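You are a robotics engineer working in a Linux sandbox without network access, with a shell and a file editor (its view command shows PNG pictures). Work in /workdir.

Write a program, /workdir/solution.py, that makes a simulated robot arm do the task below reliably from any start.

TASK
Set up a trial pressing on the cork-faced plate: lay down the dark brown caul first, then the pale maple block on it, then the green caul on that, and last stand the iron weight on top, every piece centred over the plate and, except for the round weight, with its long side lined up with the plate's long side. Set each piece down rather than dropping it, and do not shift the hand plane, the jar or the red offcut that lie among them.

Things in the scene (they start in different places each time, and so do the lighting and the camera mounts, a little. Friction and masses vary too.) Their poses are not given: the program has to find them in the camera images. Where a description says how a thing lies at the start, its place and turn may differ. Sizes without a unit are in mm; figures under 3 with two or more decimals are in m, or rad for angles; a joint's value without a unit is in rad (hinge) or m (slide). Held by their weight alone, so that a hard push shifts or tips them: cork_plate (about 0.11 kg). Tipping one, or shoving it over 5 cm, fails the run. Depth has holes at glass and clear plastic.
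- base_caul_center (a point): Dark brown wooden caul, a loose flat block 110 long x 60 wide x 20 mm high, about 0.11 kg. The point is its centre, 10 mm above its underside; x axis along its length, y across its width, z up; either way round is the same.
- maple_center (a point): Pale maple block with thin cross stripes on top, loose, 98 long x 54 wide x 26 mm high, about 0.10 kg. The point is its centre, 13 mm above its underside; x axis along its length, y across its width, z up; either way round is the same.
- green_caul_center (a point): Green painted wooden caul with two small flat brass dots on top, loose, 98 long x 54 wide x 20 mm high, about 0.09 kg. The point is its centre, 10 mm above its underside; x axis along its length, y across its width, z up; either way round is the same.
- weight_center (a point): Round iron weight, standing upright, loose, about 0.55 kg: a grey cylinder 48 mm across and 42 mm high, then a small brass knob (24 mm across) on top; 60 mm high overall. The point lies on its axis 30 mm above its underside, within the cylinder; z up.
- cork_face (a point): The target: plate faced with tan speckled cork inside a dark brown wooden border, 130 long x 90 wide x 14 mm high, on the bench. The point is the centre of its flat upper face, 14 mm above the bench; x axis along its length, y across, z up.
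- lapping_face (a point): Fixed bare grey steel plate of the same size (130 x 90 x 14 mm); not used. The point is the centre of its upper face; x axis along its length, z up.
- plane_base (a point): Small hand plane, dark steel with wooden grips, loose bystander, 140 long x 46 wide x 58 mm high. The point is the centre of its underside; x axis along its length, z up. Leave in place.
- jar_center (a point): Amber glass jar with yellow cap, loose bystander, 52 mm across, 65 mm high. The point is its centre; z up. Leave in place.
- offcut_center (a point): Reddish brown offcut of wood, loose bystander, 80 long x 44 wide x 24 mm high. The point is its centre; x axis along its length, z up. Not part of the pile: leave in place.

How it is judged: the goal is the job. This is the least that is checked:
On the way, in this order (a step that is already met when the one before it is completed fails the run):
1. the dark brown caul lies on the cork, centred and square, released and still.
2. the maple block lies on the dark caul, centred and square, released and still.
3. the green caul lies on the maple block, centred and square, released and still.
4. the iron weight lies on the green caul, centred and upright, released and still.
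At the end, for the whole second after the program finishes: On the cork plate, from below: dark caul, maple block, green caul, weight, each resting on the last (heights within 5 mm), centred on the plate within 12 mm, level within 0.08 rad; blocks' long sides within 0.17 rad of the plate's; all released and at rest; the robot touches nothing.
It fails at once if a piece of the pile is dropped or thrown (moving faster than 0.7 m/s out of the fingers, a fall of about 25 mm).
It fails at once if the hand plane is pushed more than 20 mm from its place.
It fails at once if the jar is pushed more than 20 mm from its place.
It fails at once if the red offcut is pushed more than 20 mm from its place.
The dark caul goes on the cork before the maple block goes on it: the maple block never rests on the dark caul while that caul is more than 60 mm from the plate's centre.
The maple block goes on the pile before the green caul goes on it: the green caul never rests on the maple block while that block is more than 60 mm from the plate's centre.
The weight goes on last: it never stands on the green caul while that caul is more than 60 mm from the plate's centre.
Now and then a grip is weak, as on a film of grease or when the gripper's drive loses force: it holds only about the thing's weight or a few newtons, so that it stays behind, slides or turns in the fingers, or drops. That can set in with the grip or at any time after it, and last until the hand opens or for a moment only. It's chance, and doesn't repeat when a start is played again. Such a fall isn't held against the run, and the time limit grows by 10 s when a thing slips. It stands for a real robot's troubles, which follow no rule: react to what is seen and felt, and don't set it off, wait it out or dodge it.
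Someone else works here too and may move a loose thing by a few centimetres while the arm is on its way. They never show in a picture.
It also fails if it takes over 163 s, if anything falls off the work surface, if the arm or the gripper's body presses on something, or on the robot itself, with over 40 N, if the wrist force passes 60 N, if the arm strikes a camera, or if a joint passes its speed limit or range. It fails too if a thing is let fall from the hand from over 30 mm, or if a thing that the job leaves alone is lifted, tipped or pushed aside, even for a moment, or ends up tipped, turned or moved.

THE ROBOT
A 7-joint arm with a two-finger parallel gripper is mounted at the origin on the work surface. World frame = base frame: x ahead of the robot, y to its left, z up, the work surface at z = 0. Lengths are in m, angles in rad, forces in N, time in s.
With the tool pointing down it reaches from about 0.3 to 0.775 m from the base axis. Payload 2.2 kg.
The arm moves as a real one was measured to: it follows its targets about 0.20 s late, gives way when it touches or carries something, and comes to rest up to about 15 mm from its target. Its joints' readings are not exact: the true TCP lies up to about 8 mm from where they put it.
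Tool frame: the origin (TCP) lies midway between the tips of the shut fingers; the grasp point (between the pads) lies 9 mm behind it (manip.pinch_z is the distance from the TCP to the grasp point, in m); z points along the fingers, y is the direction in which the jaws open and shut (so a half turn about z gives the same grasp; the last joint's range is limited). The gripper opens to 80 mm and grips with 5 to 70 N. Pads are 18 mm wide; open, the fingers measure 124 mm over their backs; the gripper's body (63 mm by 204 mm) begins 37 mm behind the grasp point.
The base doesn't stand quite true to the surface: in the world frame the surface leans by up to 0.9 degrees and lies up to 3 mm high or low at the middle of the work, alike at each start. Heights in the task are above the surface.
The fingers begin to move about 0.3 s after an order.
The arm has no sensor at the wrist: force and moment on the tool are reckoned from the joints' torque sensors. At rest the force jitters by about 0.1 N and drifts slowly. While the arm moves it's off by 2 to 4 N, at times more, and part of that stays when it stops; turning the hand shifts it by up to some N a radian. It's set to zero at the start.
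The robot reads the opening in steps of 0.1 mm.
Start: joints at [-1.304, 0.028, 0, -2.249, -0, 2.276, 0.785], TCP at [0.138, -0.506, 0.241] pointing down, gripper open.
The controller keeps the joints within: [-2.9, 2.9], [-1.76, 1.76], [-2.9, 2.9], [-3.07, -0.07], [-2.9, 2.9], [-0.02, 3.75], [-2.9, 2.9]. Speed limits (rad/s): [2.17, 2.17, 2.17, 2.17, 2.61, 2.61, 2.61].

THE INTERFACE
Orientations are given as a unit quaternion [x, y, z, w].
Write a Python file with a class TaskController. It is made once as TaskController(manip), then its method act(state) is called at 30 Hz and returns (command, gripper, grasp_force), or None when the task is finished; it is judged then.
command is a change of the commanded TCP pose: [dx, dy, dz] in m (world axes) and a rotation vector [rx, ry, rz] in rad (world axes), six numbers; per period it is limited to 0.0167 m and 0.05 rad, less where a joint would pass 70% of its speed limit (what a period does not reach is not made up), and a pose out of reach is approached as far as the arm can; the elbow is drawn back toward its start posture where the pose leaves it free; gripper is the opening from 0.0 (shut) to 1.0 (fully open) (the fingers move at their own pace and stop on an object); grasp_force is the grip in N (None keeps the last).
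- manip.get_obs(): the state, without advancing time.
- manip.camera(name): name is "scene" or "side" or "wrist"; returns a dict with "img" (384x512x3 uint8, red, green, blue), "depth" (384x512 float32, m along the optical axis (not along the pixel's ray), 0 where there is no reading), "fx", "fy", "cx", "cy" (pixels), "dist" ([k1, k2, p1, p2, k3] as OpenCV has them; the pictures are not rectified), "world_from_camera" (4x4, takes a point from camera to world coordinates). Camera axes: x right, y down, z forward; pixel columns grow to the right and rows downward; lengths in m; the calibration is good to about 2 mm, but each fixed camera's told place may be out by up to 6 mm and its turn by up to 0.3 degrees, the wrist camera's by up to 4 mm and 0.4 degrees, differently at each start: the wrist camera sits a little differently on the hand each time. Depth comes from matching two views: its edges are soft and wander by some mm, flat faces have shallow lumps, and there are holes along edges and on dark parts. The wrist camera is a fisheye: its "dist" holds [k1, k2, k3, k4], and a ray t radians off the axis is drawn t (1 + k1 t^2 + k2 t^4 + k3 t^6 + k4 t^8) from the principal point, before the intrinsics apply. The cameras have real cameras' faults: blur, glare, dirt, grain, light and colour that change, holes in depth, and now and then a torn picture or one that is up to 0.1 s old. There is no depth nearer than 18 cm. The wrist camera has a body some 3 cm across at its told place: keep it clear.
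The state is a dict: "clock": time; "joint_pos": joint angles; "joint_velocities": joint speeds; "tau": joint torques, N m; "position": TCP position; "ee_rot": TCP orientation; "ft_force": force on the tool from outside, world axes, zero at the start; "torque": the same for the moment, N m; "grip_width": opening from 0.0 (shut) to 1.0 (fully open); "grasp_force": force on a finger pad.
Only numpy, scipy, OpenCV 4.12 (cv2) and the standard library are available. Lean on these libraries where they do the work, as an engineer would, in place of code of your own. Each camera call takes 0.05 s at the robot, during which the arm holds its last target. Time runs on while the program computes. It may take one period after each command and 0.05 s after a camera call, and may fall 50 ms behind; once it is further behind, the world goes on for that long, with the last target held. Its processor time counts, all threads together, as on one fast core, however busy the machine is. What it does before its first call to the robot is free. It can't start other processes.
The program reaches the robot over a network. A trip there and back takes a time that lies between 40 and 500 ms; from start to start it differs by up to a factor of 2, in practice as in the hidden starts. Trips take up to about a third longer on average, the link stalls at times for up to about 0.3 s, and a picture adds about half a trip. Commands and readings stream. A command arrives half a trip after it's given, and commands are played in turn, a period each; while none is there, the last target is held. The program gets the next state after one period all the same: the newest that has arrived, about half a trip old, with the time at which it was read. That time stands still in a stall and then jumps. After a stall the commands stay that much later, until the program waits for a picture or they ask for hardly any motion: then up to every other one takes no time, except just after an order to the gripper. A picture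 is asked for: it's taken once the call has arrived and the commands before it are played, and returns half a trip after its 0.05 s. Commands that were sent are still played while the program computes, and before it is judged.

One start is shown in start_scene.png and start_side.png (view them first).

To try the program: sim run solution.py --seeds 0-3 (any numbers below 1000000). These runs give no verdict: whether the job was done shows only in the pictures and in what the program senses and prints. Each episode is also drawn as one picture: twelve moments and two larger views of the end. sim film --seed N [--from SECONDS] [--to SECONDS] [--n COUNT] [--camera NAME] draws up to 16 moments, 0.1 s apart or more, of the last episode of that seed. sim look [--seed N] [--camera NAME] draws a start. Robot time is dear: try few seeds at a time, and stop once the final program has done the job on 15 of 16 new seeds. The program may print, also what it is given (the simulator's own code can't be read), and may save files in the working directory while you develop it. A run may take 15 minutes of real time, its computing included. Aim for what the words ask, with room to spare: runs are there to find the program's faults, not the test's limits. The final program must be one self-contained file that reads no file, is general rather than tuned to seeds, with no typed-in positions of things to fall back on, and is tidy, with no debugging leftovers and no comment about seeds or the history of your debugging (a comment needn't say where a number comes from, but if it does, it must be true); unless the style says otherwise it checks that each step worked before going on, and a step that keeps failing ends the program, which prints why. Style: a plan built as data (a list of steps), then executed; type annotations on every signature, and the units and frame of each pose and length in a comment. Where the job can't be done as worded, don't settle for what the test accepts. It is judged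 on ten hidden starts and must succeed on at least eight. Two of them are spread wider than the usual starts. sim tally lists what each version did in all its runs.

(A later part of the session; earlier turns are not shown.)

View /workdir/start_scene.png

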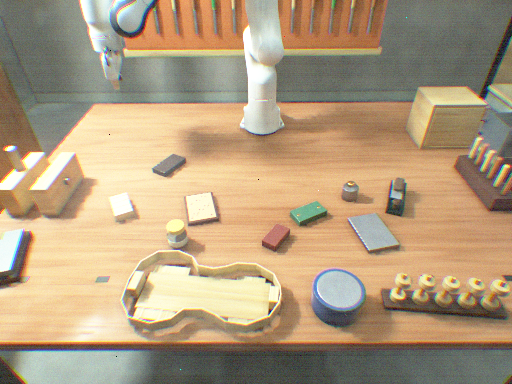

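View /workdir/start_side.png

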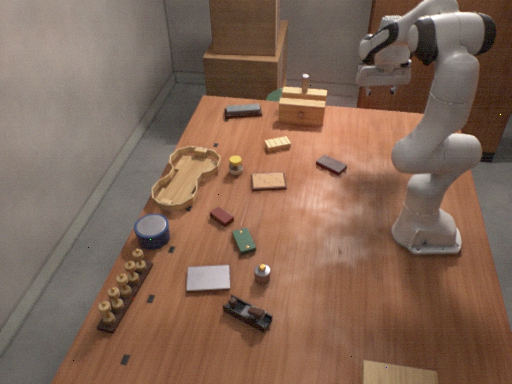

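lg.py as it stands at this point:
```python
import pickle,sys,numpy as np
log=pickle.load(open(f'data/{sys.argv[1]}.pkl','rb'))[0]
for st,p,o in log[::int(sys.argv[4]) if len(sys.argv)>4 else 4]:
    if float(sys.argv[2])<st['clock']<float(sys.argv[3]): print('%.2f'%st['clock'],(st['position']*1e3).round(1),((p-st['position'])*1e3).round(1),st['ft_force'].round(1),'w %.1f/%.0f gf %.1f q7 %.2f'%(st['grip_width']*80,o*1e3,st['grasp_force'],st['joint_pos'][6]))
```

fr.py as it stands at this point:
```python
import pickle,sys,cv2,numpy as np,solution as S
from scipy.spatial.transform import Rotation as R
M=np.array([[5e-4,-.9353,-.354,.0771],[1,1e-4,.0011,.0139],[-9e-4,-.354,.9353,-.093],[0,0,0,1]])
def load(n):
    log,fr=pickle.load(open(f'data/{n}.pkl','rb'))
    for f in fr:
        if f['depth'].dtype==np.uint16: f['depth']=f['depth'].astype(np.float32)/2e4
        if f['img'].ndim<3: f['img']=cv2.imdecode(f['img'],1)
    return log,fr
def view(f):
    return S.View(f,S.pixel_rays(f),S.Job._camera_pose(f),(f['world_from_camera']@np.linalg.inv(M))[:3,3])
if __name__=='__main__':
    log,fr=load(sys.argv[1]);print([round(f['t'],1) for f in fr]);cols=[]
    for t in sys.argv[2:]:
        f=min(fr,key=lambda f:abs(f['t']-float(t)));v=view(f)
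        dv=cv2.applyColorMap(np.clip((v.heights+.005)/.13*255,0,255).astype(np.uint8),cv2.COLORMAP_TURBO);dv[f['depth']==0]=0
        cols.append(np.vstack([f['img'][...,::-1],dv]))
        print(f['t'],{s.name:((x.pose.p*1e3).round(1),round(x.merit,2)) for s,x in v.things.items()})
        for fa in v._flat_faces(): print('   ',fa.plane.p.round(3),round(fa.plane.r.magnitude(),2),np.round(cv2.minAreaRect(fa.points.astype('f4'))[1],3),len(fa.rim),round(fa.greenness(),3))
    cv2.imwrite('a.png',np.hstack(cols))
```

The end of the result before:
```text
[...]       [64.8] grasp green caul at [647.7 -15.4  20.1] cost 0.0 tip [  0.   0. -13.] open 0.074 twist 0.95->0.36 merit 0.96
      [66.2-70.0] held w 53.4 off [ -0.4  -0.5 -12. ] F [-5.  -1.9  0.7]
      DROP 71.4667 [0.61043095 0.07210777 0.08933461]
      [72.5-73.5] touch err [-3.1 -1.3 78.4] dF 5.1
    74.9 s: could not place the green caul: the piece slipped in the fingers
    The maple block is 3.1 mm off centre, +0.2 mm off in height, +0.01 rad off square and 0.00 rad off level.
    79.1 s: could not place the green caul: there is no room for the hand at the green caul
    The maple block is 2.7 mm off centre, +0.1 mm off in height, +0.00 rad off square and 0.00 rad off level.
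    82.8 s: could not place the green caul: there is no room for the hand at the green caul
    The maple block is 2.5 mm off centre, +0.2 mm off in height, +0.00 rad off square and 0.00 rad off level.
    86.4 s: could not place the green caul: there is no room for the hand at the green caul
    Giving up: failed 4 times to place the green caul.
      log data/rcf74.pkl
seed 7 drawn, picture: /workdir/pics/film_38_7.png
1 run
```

```bash
cd /workdir; python3 lg.py r67d5 107 116.3 4; python3 lg.py rcf74 71.4 74.5 3; python3 fr.py rcf74 77 78.8; cp a.png b.png; python3 fr.py r67d5 96.8 102.6 118.4; sim film --seed 8 --from 107 --to 116 --n 12 --camera side
```

View /workdir/a.png

View /workdir/b.png

```text
107.08 [ 365.1 -184.2   21.1] [-13.1 -52.1 -43.2] [-0.1  6.3  1.5] w 68.0/0 gf 0.0 q7 2.87
107.22 [ 365.  -184.1   20.5] [-13.  -52.2 -42.7] [0.1 6.1 1.8] w 68.0/0 gf 0.0 q7 2.87
107.35 [ 364.8 -184.1   20.2] [-12.9 -52.2 -42.4] [0.  6.2 1.6] w 68.0/0 gf 0.0 q7 2.87
107.48 [ 364.8 -184.1   20.2] [-12.9 -52.2 -42.3] [0.  6.3 1.6] w 67.3/0 gf 0.0 q7 2.87
107.62 [ 364.9 -184.1   20.2] [-12.9 -52.2 -42.3] [-0.1  6.4  1.6] w 56.5/0 gf 0.0 q7 2.87
107.75 [ 364.8 -184.2   20.2] [-12.9 -52.1 -42.3] [-1.   7.2  4.2] w 46.5/0 gf 40.0 q7 2.87
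107.88 [ 364.8 -184.2   20.2] [-12.9 -52.1 -41.9] [-1.1  7.3  4.3] w 46.5/0 gf 40.0 q7 2.87
108.02 [ 364.8 -184.2   20.2] [-12.9 -52.1 -38.4] [-1.   7.2  4.3] w 46.5/0 gf 40.0 q7 2.87
108.15 [ 364.8 -184.2   20.2] [-12.9 -52.1 -32. ] [-1.1  7.2  4.3] w 46.5/0 gf 40.0 q7 2.87
108.28 [ 364.8 -184.3   20.2] [-12.9 -52.  -23. ] [-0.9  7.2  2. ] w 46.5/0 gf 40.0 q7 2.87
108.42 [ 365.  -184.6   20.6] [-13.1 -51.7 -12.4] [-0.4  6.2 -4.3] w 46.5/0 gf 40.0 q7 2.87
108.55 [ 367.7 -186.2   24.9] [-15.8 -50.1  -4. ] [-1.1  6.2 -4.9] w 46.5/0 gf 40.0 q7 2.87
108.68 [ 371.6 -188.1   34.6] [-19.7 -48.2  -0. ] [-0.6  6.3 -4.8] w 46.0/0 gf 40.0 q7 2.86
108.82 [ 373.7 -189.    47.8] [-21.7 -47.3   1.1] [-0.   4.9 -4.5] w 46.0/0 gf 40.0 q7 2.84
108.94 [ 374.5 -189.    61.8] [-22.6 -47.3   1.7] [-0.   5.9 -3.9] w 46.0/0 gf 40.0 q7 2.82
109.08 [ 374.7 -188.6   78.4] [-22.7 -47.7  -0.6] [ 0.9  4.3 -3.1] w 46.0/0 gf 40.0 q7 2.80
109.22 [ 374.2 -188.2   93.9] [-22.3 -48.1  -2.6] [-0.7  6.1 -3.8] w 46.0/0 gf 40.0 q7 2.78
109.35 [ 373.4 -187.7  108.8] [-21.5 -48.6  -5.3] [-1.   5.2 -3.8] w 46.0/0 gf 40.0 q7 2.75
109.48 [ 372.5 -187.1  122.7] [-20.6 -49.2  -8.6] [-1.   6.7 -3.4] w 46.0/0 gf 40.0 q7 2.73
109.62 [ 371.6 -186.3  135.1] [-19.7 -50.  -12.6] [-1.2  6.4 -4.7] w 46.0/0 gf 40.0 q7 2.71
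109.75 [ 370.7 -185.5  145.5] [-18.7 -50.8 -17.3] [-1.2  5.9 -5.2] w 46.0/0 gf 40.0 q7 2.70
109.88 [ 369.9 -184.7  153.7] [-18.  -51.6 -22.9] [-0.9  5.5 -5.3] w 46.0/0 gf 40.0 q7 2.68
110.02 [ 369.2 -184.1  159.4] [-17.2 -51.7 -28.4] [-1.3  5.9 -4.5] w 46.0/0 gf 40.0 q7 2.68
110.15 [ 368.7 -183.5  162.1] [-16.  -49.9 -31. ] [-1.2  6.1 -4.7] w 46.0/0 gf 40.0 q7 2.67
110.28 [ 368.3 -182.9  162.5] [-14.5 -46.5 -31.3] [-1.2  5.6 -4.6] w 46.0/0 gf 40.0 q7 2.67
110.42 [ 368.3 -181.5  162.4] [-13.  -42.5 -31.1] [-1.2  5.2 -4.9] w 46.0/0 gf 40.0 q7 2.67
110.55 [ 368.8 -178.3  162.4] [-11.7 -39.1 -30.9] [-0.7  5.3 -4.4] w 46.0/0 gf 40.0 q7 2.67
110.68 [ 369.8 -173.3  162.5] [-10.6 -36.5 -30.7] [-0.2  6.6 -3.7] w 46.0/0 gf 40.0 q7 2.67
110.82 [ 371.  -166.9  162.6] [ -9.5 -34.3 -30.5] [-0.6  4.8 -4.4] w 46.0/0 gf 40.0 q7 2.67
110.95 [ 372.4 -159.7  162.7] [ -8.3 -32.4 -30.3] [-0.8  3.9 -3.4] w 46.0/0 gf 40.0 q7 2.67
111.08 [ 373.6 -152.4  162.7] [ -7.  -37.4 -27.7] [-1.4  3.9 -3.3] w 46.0/0 gf 40.0 q7 2.68
111.22 [ 375.1 -143.3  162.6] [ -6.  -54.6 -22.4] [-1.4  3.5 -4.6] w 46.0/0 gf 40.0 q7 2.68
111.35 [ 380.3 -138.5  169.9] [ -8.2 -69.  -28.8] [-0.4  5.9 -5.6] w 46.0/0 gf 40.0 q7 2.64
111.48 [ 385.7 -143.8  184.3] [-10.7 -73.1 -43.1] [-1.2  4.2 -4.9] w 46.0/0 gf 40.0 q7 2.49
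111.62 [ 384.9 -153.9  189.5] [ -7.1 -72.1 -48.3] [ 0.4  3.6 -2.6] w 46.0/0 gf 40.0 q7 2.27
111.75 [ 381.4 -162.6  184.4] [ -0.9 -71.8 -43.2] [ 0.2  4.  -4.3] w 46.0/0 gf 40.0 q7 2.03
111.88 [ 377.6 -168.6  178.2] [  5.3 -73.3 -37.6] [ 0.5  3.1 -4. ] w 46.0/0 gf 40.0 q7 1.79
112.02 [ 377.3 -173.8  177.3] [  7.6 -74.6 -37.6] [-0.5  2.  -4. ] w 46.0/0 gf 40.0 q7 1.60
112.15 [ 379.8 -178.8  179.4] [  6.7 -74.9 -40.9] [ 1.1  0.5 -5.7] w 46.0/0 gf 40.0 q7 1.46
112.28 [ 384.2 -182.4  181.2] [  3.5 -75.1 -43.6] [ 2.1  0.5 -5.6] w 46.0/0 gf 40.0 q7 1.36
112.42 [ 388.5 -188.   179.7] [ -0.1 -71.8 -42.6] [ 2.8 -1.8 -6.5] w 46.0/0 gf 40.0 q7 1.30
112.55 [ 392.4 -193.2  174.5] [ -3.8 -67.1 -37.6] [ 3.6 -0.5 -7. ] w 46.0/0 gf 40.0 q7 1.27
112.68 [ 396.3 -196.6  168. ] [ -7.7 -63.7 -31.1] [ 4.4 -0.3 -6.6] w 46.0/0 gf 40.0 q7 1.25
112.82 [ 400.  -198.   162.8] [-11.4 -62.3 -26. ] [ 4.6  0.1 -7.2] w 46.0/0 gf 40.0 q7 1.24
112.95 [ 401.7 -199.   161.4] [-17.2 -65.3 -24.5] [ 4.7  0.4 -7.2] w 46.0/0 gf 40.0 q7 1.23
113.08 [ 402.3 -200.1  162.1] [-23.1 -69.4 -25.2] [ 4.7  0.7 -7.4] w 46.0/0 gf 40.0 q7 1.22
113.22 [ 399.8 -202.8  162.9] [-23.  -72.1 -26. ] [ 5.3  0.9 -7.9] w 46.0/0 gf 40.0 q7 1.17
113.35 [ 394.2 -209.   163.4] [-17.9 -71.2 -26.5] [ 5.5  1.9 -8.3] w 46.0/0 gf 40.0 q7 1.11
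113.48 [ 389.1 -216.8  164. ] [-12.6 -68.8 -27.1] [ 5.3  0.6 -8.1] w 46.0/0 gf 40.0 q7 1.05
113.62 [ 386.7 -223.6  164.5] [ -9.1 -67.4 -27.6] [ 4.3 -0.  -8.2] w 46.0/0 gf 40.0 q7 1.01
113.75 [ 386.5 -228.7  164.6] [ -8.4 -67.5 -27.7] [ 4.6  1.9 -9.3] w 46.0/0 gf 40.0 q7 0.97
113.88 [ 387.5 -233.5  164.6] [ -9.3 -68.1 -27.7] [ 4.3  1.3 -9.4] w 46.0/0 gf 40.0 q7 0.95
114.02 [ 388.5 -238.4  164.3] [-10.4 -68.5 -27.5] [  5.    2.5 -10.4] w 46.0/0 gf 40.0 q7 0.92
114.15 [ 388.9 -243.8  164.1] [-10.9 -68.3 -27.2] [  6.1   2.2 -10.2] w 46.0/0 gf 40.0 q7 0.90
114.28 [ 388.9 -249.3  163.9] [-11.  -65.1 -27. ] [ 5.   2.3 -9.9] w 46.0/0 gf 40.0 q7 0.89
114.42 [ 388.9 -254.4  163.8] [-11.1 -60.6 -29.6] [ 4.7  2.3 -8.8] w 46.0/0 gf 40.0 q7 0.87
114.55 [ 389.  -257.8  163.6] [-11.4 -58.  -34.7] [ 4.9  2.7 -9.1] w 46.0/0 gf 40.0 q7 0.86
114.67 [ 389.2 -258.9  162.3] [-11.9 -57.1 -38.8] [ 4.8  2.2 -9. ] w 46.0/0 gf 40.0 q7 0.85
114.82 [ 388.7 -258.6  158.8] [-11.3 -57.9 -40.6] [ 4.2  2.4 -8.8] w 46.0/0 gf 40.0 q7 0.85
114.95 [ 387.6 -257.9  154.5] [ -9.9 -57.8 -23.6] [ 4.6  2.8 -9.6] w 46.0/0 gf 40.0 q7 0.84
115.08 [ 386.9 -257.8  150.2] [ -9.3 -57.9 -19.4] [  4.9   1.5 -10.7] w 46.8/0 gf 5.0 q7 0.84
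115.22 [ 388.7 -258.8  150.9] [-11.1 -57.  -20. ] [  3.8   1.5 -10. ] w 46.9/0 gf 5.0 q7 0.84
115.35 [ 391.7 -260.1  152.7] [-14.1 -55.7 -21.8] [ 4.8  1.3 -8.8] w 46.9/0 gf 5.0 q7 0.84
115.48 [ 391.1 -259.3  154.5] [-14.1 -56.7 -24.9] [  2.9   2.6 -13.4] w 45.7/0 gf 4.8 q7 0.83
115.62 [ 391.6 -259.7  157. ] [-14.6 -56.2 -27.5] [ 4.4  0.9 -4.3] w 19.5/0 gf 0.0 q7 0.83
115.75 [ 392.5 -260.7  160. ] [-15.5 -55.3 -30.5] [ 4.2  1.7 -4.5] w 1.7/0 gf 0.0 q7 0.83
115.88 [ 392.5 -261.1  160.8] [-15.5 -54.9 -31.3] [ 4.3  1.3 -4.6] w 0.4/0 gf 0.0 q7 0.83
116.02 [ 392.4 -261.2  160.7] [0.1 0.  0.1] [ 4.2  1.4 -4.9] w 0.4/0 gf 0.0 q7 0.82
116.15 [ 392.4 -261.1  160.6] [0.1 0.  0.2] [ 4.4  1.4 -4.5] w 0.4/0 gf 0.0 q7 0.82
116.28 [ 392.4 -261.1  160.5] [-0.3  0.2  1.7] [ 4.4  1.5 -4.4] w 0.4/80 gf 0.0 q7 0.82
71.43 [614.5  66.2  90.2] [-47.5  46.2  12.3] [-4.8 -0.4 -0.7] w 53.4/0 gf 40.0 q7 0.10
71.53 [601.4  83.8  95.3] [-42.1  40.4   7.3] [-5.7 -0.   0.5] w 53.4/61 gf 40.0 q7 0.16
71.63 [587.6 100.5  96.1] [-33.6  32.    6.5] [-5.  -1.  -0.3] w 53.4/61 gf 40.0 q7 0.23
71.73 [575.3 115.2  95.4] [-24.   21.4   7.1] [-4.1  0.  -0.1] w 53.4/61 gf 40.0 q7 0.28
71.84 [565.2 127.9  94.8] [-14.1   9.1   7.8] [-4.2 -0.9 -0.8] w 53.4/61 gf 40.0 q7 0.33
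71.94 [559.  135.7  94.9] [-7.8  1.3  7.7] [-4.3  0.1 -0.6] w 58.0/0 gf 0.0 q7 0.37
72.03 [555.9 139.   95.7] [-4.7 -2.1  6.9] [-4.8  0.7  0.7] w 61.0/0 gf 0.0 q7 0.38
72.14 [554.7 139.3  96.7] [-3.5 -2.3  5.8] [-4.2 -0.4 -0. ] w 61.4/0 gf 0.0 q7 0.39
72.23 [554.3 139.2  97.2] [-3.2 -2.2  5.4] [-4.2 -0.6 -0. ] w 61.4/0 gf 0.0 q7 0.39
72.34 [554.1 139.1  97.3] [-3.  -2.2  5.2] [-4.4 -0.3 -0. ] w 61.0/0 gf 0.0 q7 0.39
72.44 [554.1 139.1  97.2] [-2.9 -2.2  5.3] [-4.5 -0.2 -0.1] w 53.8/0 gf 0.0 q7 0.39
72.53 [554.  139.1  97.2] [-2.8 -2.1  4.1] [-4.6 -0.4 -0. ] w 45.0/0 gf 0.0 q7 0.39
72.63 [554.  139.1  97.2] [-2.8 -2.1  0.1] [-4.7 -0.4 -0.1] w 35.0/0 gf 0.0 q7 0.39
72.74 [554.  139.1  97.1] [-2.8 -2.1 -3.9] [-4.7 -0.4  0.1] w 24.2/0 gf 0.0 q7 0.39
72.83 [553.7 139.   96.7] [-2.4 -2.  -7.4] [-4.6 -0.2  0.3] w 15.1/0 gf 0.0 q7 0.39
72.94 [552.6 138.7  95.4] [ -0.8  -1.5 -10.2] [-4.1  0.1  0.4] w 4.5/0 gf 0.0 q7 0.39
73.03 [551.4 138.3  93.9] [  1.3  -0.9 -12.6] [-4.6  0.6  0.5] w 0.7/0 gf 0.0 q7 0.39
73.14 [550.5 138.   91.2] [  3.2  -0.2 -14. ] [-4.3  0.5  0.3] w 0.4/0 gf 0.0 q7 0.39
73.24 [550.3 137.9  87.8] [  4.2   0.2 -14.6] [-5.1  1.2  0.1] w 0.4/0 gf 0.0 q7 0.39
73.33 [550.1 137.7  84.1] [  5.3   0.7 -14.8] [-5.1  1.   0.8] w 0.4/0 gf 0.0 q7 0.39
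73.44 [550.6 137.7  81.7] [ 3.4  0.1 -4.5] [-5.9  1.6  3.2] w 0.4/0 gf 1.3 q7 0.39
73.53 [550.9 137.8  81.6] [ 2.2 -0.2  0.3] [-7.7  1.1  6.9] w 0.4/74 gf 3.6 q7 0.39
73.64 [551.2 137.9  81.7] [ 1.9 -0.3  0.2] [-7.6  1.   5.4] w 0.4/74 gf 2.9 q7 0.39
73.73 [551.3 137.9  81.8] [ 1.8 -0.3  0.1] [-6.8  1.5  2.5] w 0.4/74 gf 1.5 q7 0.39
73.83 [551.3 137.8  81.8] [ 1.8 -0.3  0.1] [-6.9  1.7  2.7] w 0.4/74 gf 1.5 q7 0.39
73.94 [551.3 138.   81.8] [ 1.8 -0.4  0.1] [-6.7  1.9  2.9] w 2.7/74 gf 1.7 q7 0.39
74.04 [551.3 138.6  81.9] [ 1.8 -1.   0. ] [-6.3  2.3  2.7] w 11.2/74 gf 1.7 q7 0.39
74.14 [551.3 139.   82. ] [ 1.8 -1.5 -0.1] [-6.2  2.4  2.8] w 21.0/74 gf 1.7 q7 0.39
74.24 [551.5 139.2  82.1] [ 1.6 -1.6 -0.2] [-6.2  2.2  3.1] w 31.0/74 gf 1.9 q7 0.39
74.33 [551.6 139.2  82.2] [ 1.5 -1.7 -0.3] [-6.1  2.   2.6] w 40.1/74 gf 1.6 q7 0.40
74.44 [551.6 139.2  82.2] [ 1.5 -1.7 -0.3] [-5.9  1.9  2.9] w 50.7/74 gf 1.9 q7 0.40
[0.0, 2.5, 4.5, 6.5, 8.9, 9.1, 13.7, 14.1, 16.3, 16.6, 20.5, 20.7, 22.1, 32.6, 32.8, 34.0, 34.2, 35.5, 45.7, 46.1, 48.0, 48.2, 49.7, 62.2, 62.5, 64.4, 64.6, 66.0, 77.0, 77.2, 78.7, 78.9, 80.6, 80.8, 82.3, 82.5, 84.3, 84.5, 86.0, 86.2]
76.975 {'maple block': (array([552.5, 140.2,  60.1]), 0.97), 'green caul': (array([612.9,  62.8,  20.1]), 0.99)}
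    [0.54  0.318 0.014] 0.0 [0.091 0.131] 419 0.073
    [0.613 0.064 0.02 ] 0.0 [0.097 0.055] 320 0.191
    [0.553 0.141 0.06 ] 0.0 [0.098 0.054] 331 0.0
78.7167 {'maple block': (array([552.1, 137.8,  60.1]), 0.98), 'green caul': (array([611.5,  60.1,  20.1]), 0.98)}
    [ 0.835 -0.08   0.012] 0.0 [0.093 0.13 ] 25 -0.024
    [0.547 0.304 0.014] 0.0 [0.092 0.111] 278 0.073
    [0.572 0.106 0.013] 0.2 [0.128 0.023] 209 -0.054
    [0.611 0.06  0.02 ] 0.0 [0.097 0.054] 330 0.203
    [0.553 0.137 0.06 ] 0.0 [0.097 0.055] 309 0.0
[0.0, 2.2, 4.2, 6.2, 9.5, 9.7, 14.2, 14.4, 16.3, 16.5, 19.2, 19.5, 21.1, 22.7, 22.9, 24.3, 38.4, 38.6, 42.8, 43.2, 44.5, 59.1, 59.3, 62.0, 62.2, 63.7, 75.2, 75.4, 78.4, 78.6, 80.2, 92.2, 92.4, 94.2, 94.4, 96.8, 97.0, 99.9, 100.1, 102.5, 102.7, 118.3, 118.5, 119.5, 119.7, 119.9, 121.1, 121.3, 122.6, 122.8, 123.0, 124.1, 124.3, 125.6, 125.8, 126.0, 127.2, 127.4, 128.7, 128.9, 129.1, 130.2, 130.4]
96.8 {}
    [ 0.39  -0.223  0.013] 0.17 [0.13  0.024] 311 -0.104
    [ 0.479 -0.098  0.024] 0.0 [0.044 0.081] 318 -0.233
102.6583 {}
    [ 0.389 -0.223  0.013] 0.17 [0.13  0.023] 300 -0.095
    [ 0.479 -0.098  0.024] 0.0 [0.044 0.081] 327 -0.231
118.3167 {'iron weight': (array([ 545.7, -383.9,   24. ]), np.float64(0.3)), 'green caul': (array([ 389.1, -275.6,   80. ]), 0.93)}
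    [ 0.475 -0.103  0.024] 0.0 [0.045 0.079] 212 -0.203
    [ 0.505 -0.453  0.014] 0.0 [0.092 0.133] 390 0.0
    [ 0.39  -0.275  0.08 ] 0.0 [0.097 0.054] 313 0.145
picture: /workdir/pics/part_2_8.png
```

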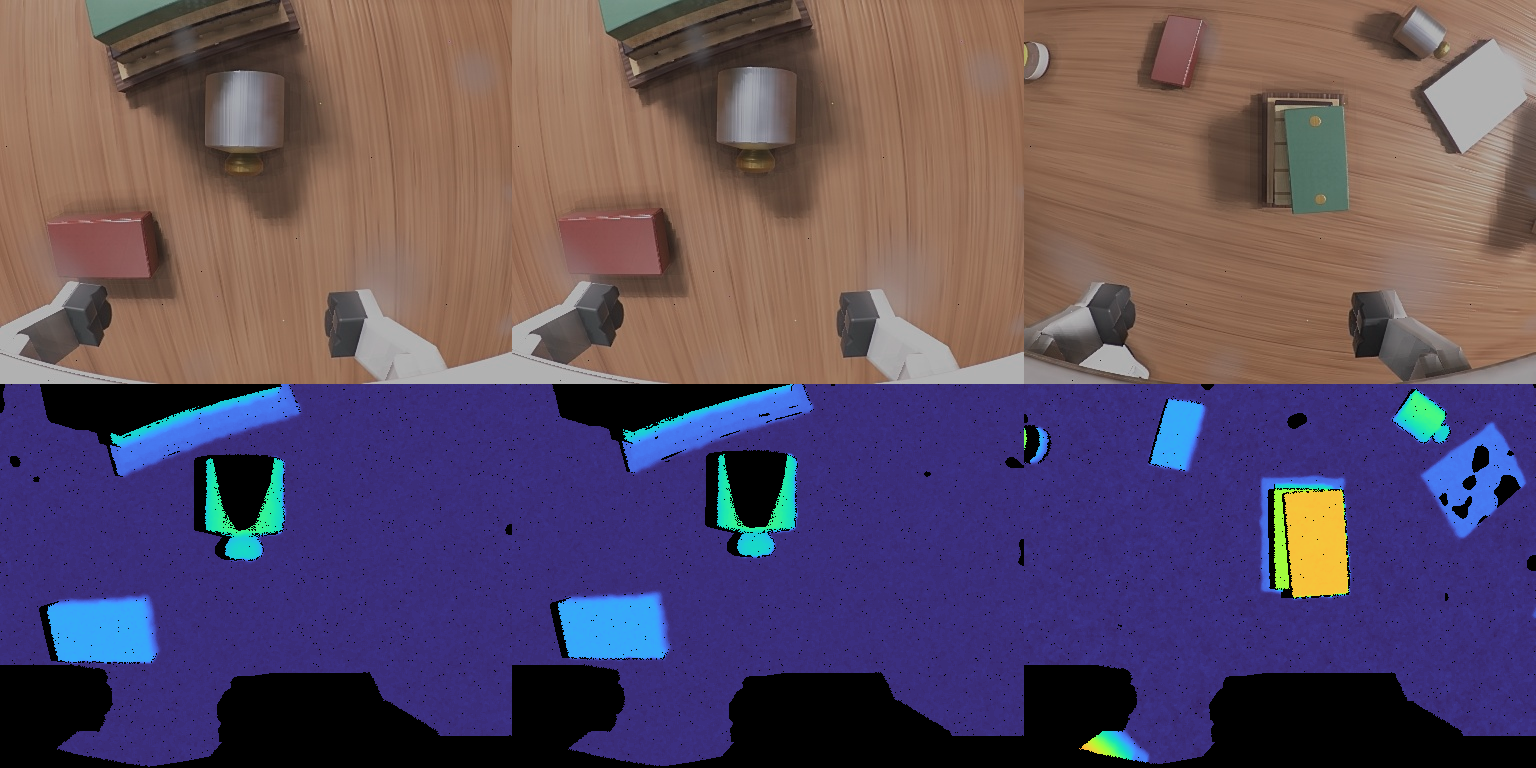

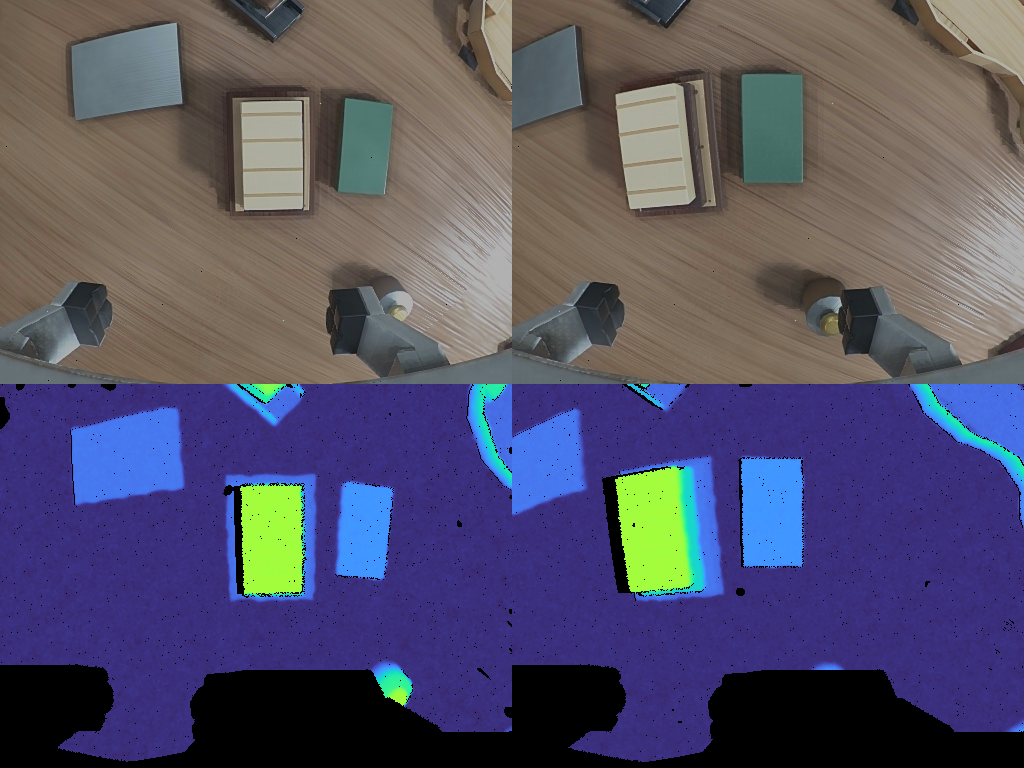

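```bash
cd /workdir; python3 - <<'E'
import pickle,glob,numpy as np,solution as S
from scipy.spatial.transform import Rotation as R
rows=[]
for n in ('r67d5','r8759','r84c8','r5bbb','r7656','rd631'):
    log=pickle.load(open(f'data/{n}.pkl','rb'))[0]
    for st,_,_ in log[::6]:
        t=S.Pose(st['position'],R.from_quat(st['ee_rot']))
        if t.p[2]<.17: rows.append((t,st['joint_pos']))
V=[(np.hypot(*t.p[:2]),t.p[2],np.pi-q[5]) for t,q in rows if t.r.as_matrix()[2,2]<-.998 and t.p[2]<.06];V=np.array(V);print(np.polyfit(V[:,0],V[:,2],1),V[:,0].min(),V[:,0].max());print(V[::len(V)//12].round(2))
def turn(t,a,b):
    w=t.apply(np.array([0,0,-.22]));r=np.hypot(*w[:2]);s=np.interp(r,[.3,.77],[a,b])
    f=t.r.inv().apply([*(np.sin(s)*w[:2]/r),-np.cos(s)])
    return S.wrap(np.arctan2(f[1],f[0])-np.pi/4)+np.pi/4
for a,b in((.3,1.05),(.4,1.1),(.5,1.1),(.6,1.1)):
    e=np.array([(S.wrap(.785-turn(t,a,b)-q[6]),S.wrap(.785-t.twist-q[6])) for t,q in rows]);print(a,b,abs(e).max(0),np.percentile(abs(e),97,axis=0))
E
```

```text
[ 1.75764731 -0.51641157] 0.3334185884385099 0.7450487120558124
[[0.73 0.06 0.88]
 [0.47 0.05 0.33]
 [0.44 0.03 0.27]
 [0.68 0.03 0.67]
 [0.56 0.03 0.45]
 [0.57 0.01 0.43]
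 [0.52 0.02 0.35]
 [0.69 0.05 0.75]
 [0.57 0.03 0.46]
 [0.57 0.02 0.44]
 [0.66 0.05 0.68]
 [0.67 0.05 0.69]
 [0.51 0.05 0.39]]
0.3 1.05 [3.00096586 1.05812056] [1.64945699 0.78029209]
0.4 1.1 [2.57747586 1.05812056] [1.44583935 0.78029209]
0.5 1.1 [2.08757448 1.05812056] [1.28201219 0.78029209]
0.6 1.1 [1.95966818 1.05812056] [1.15107094 0.78029209]
```

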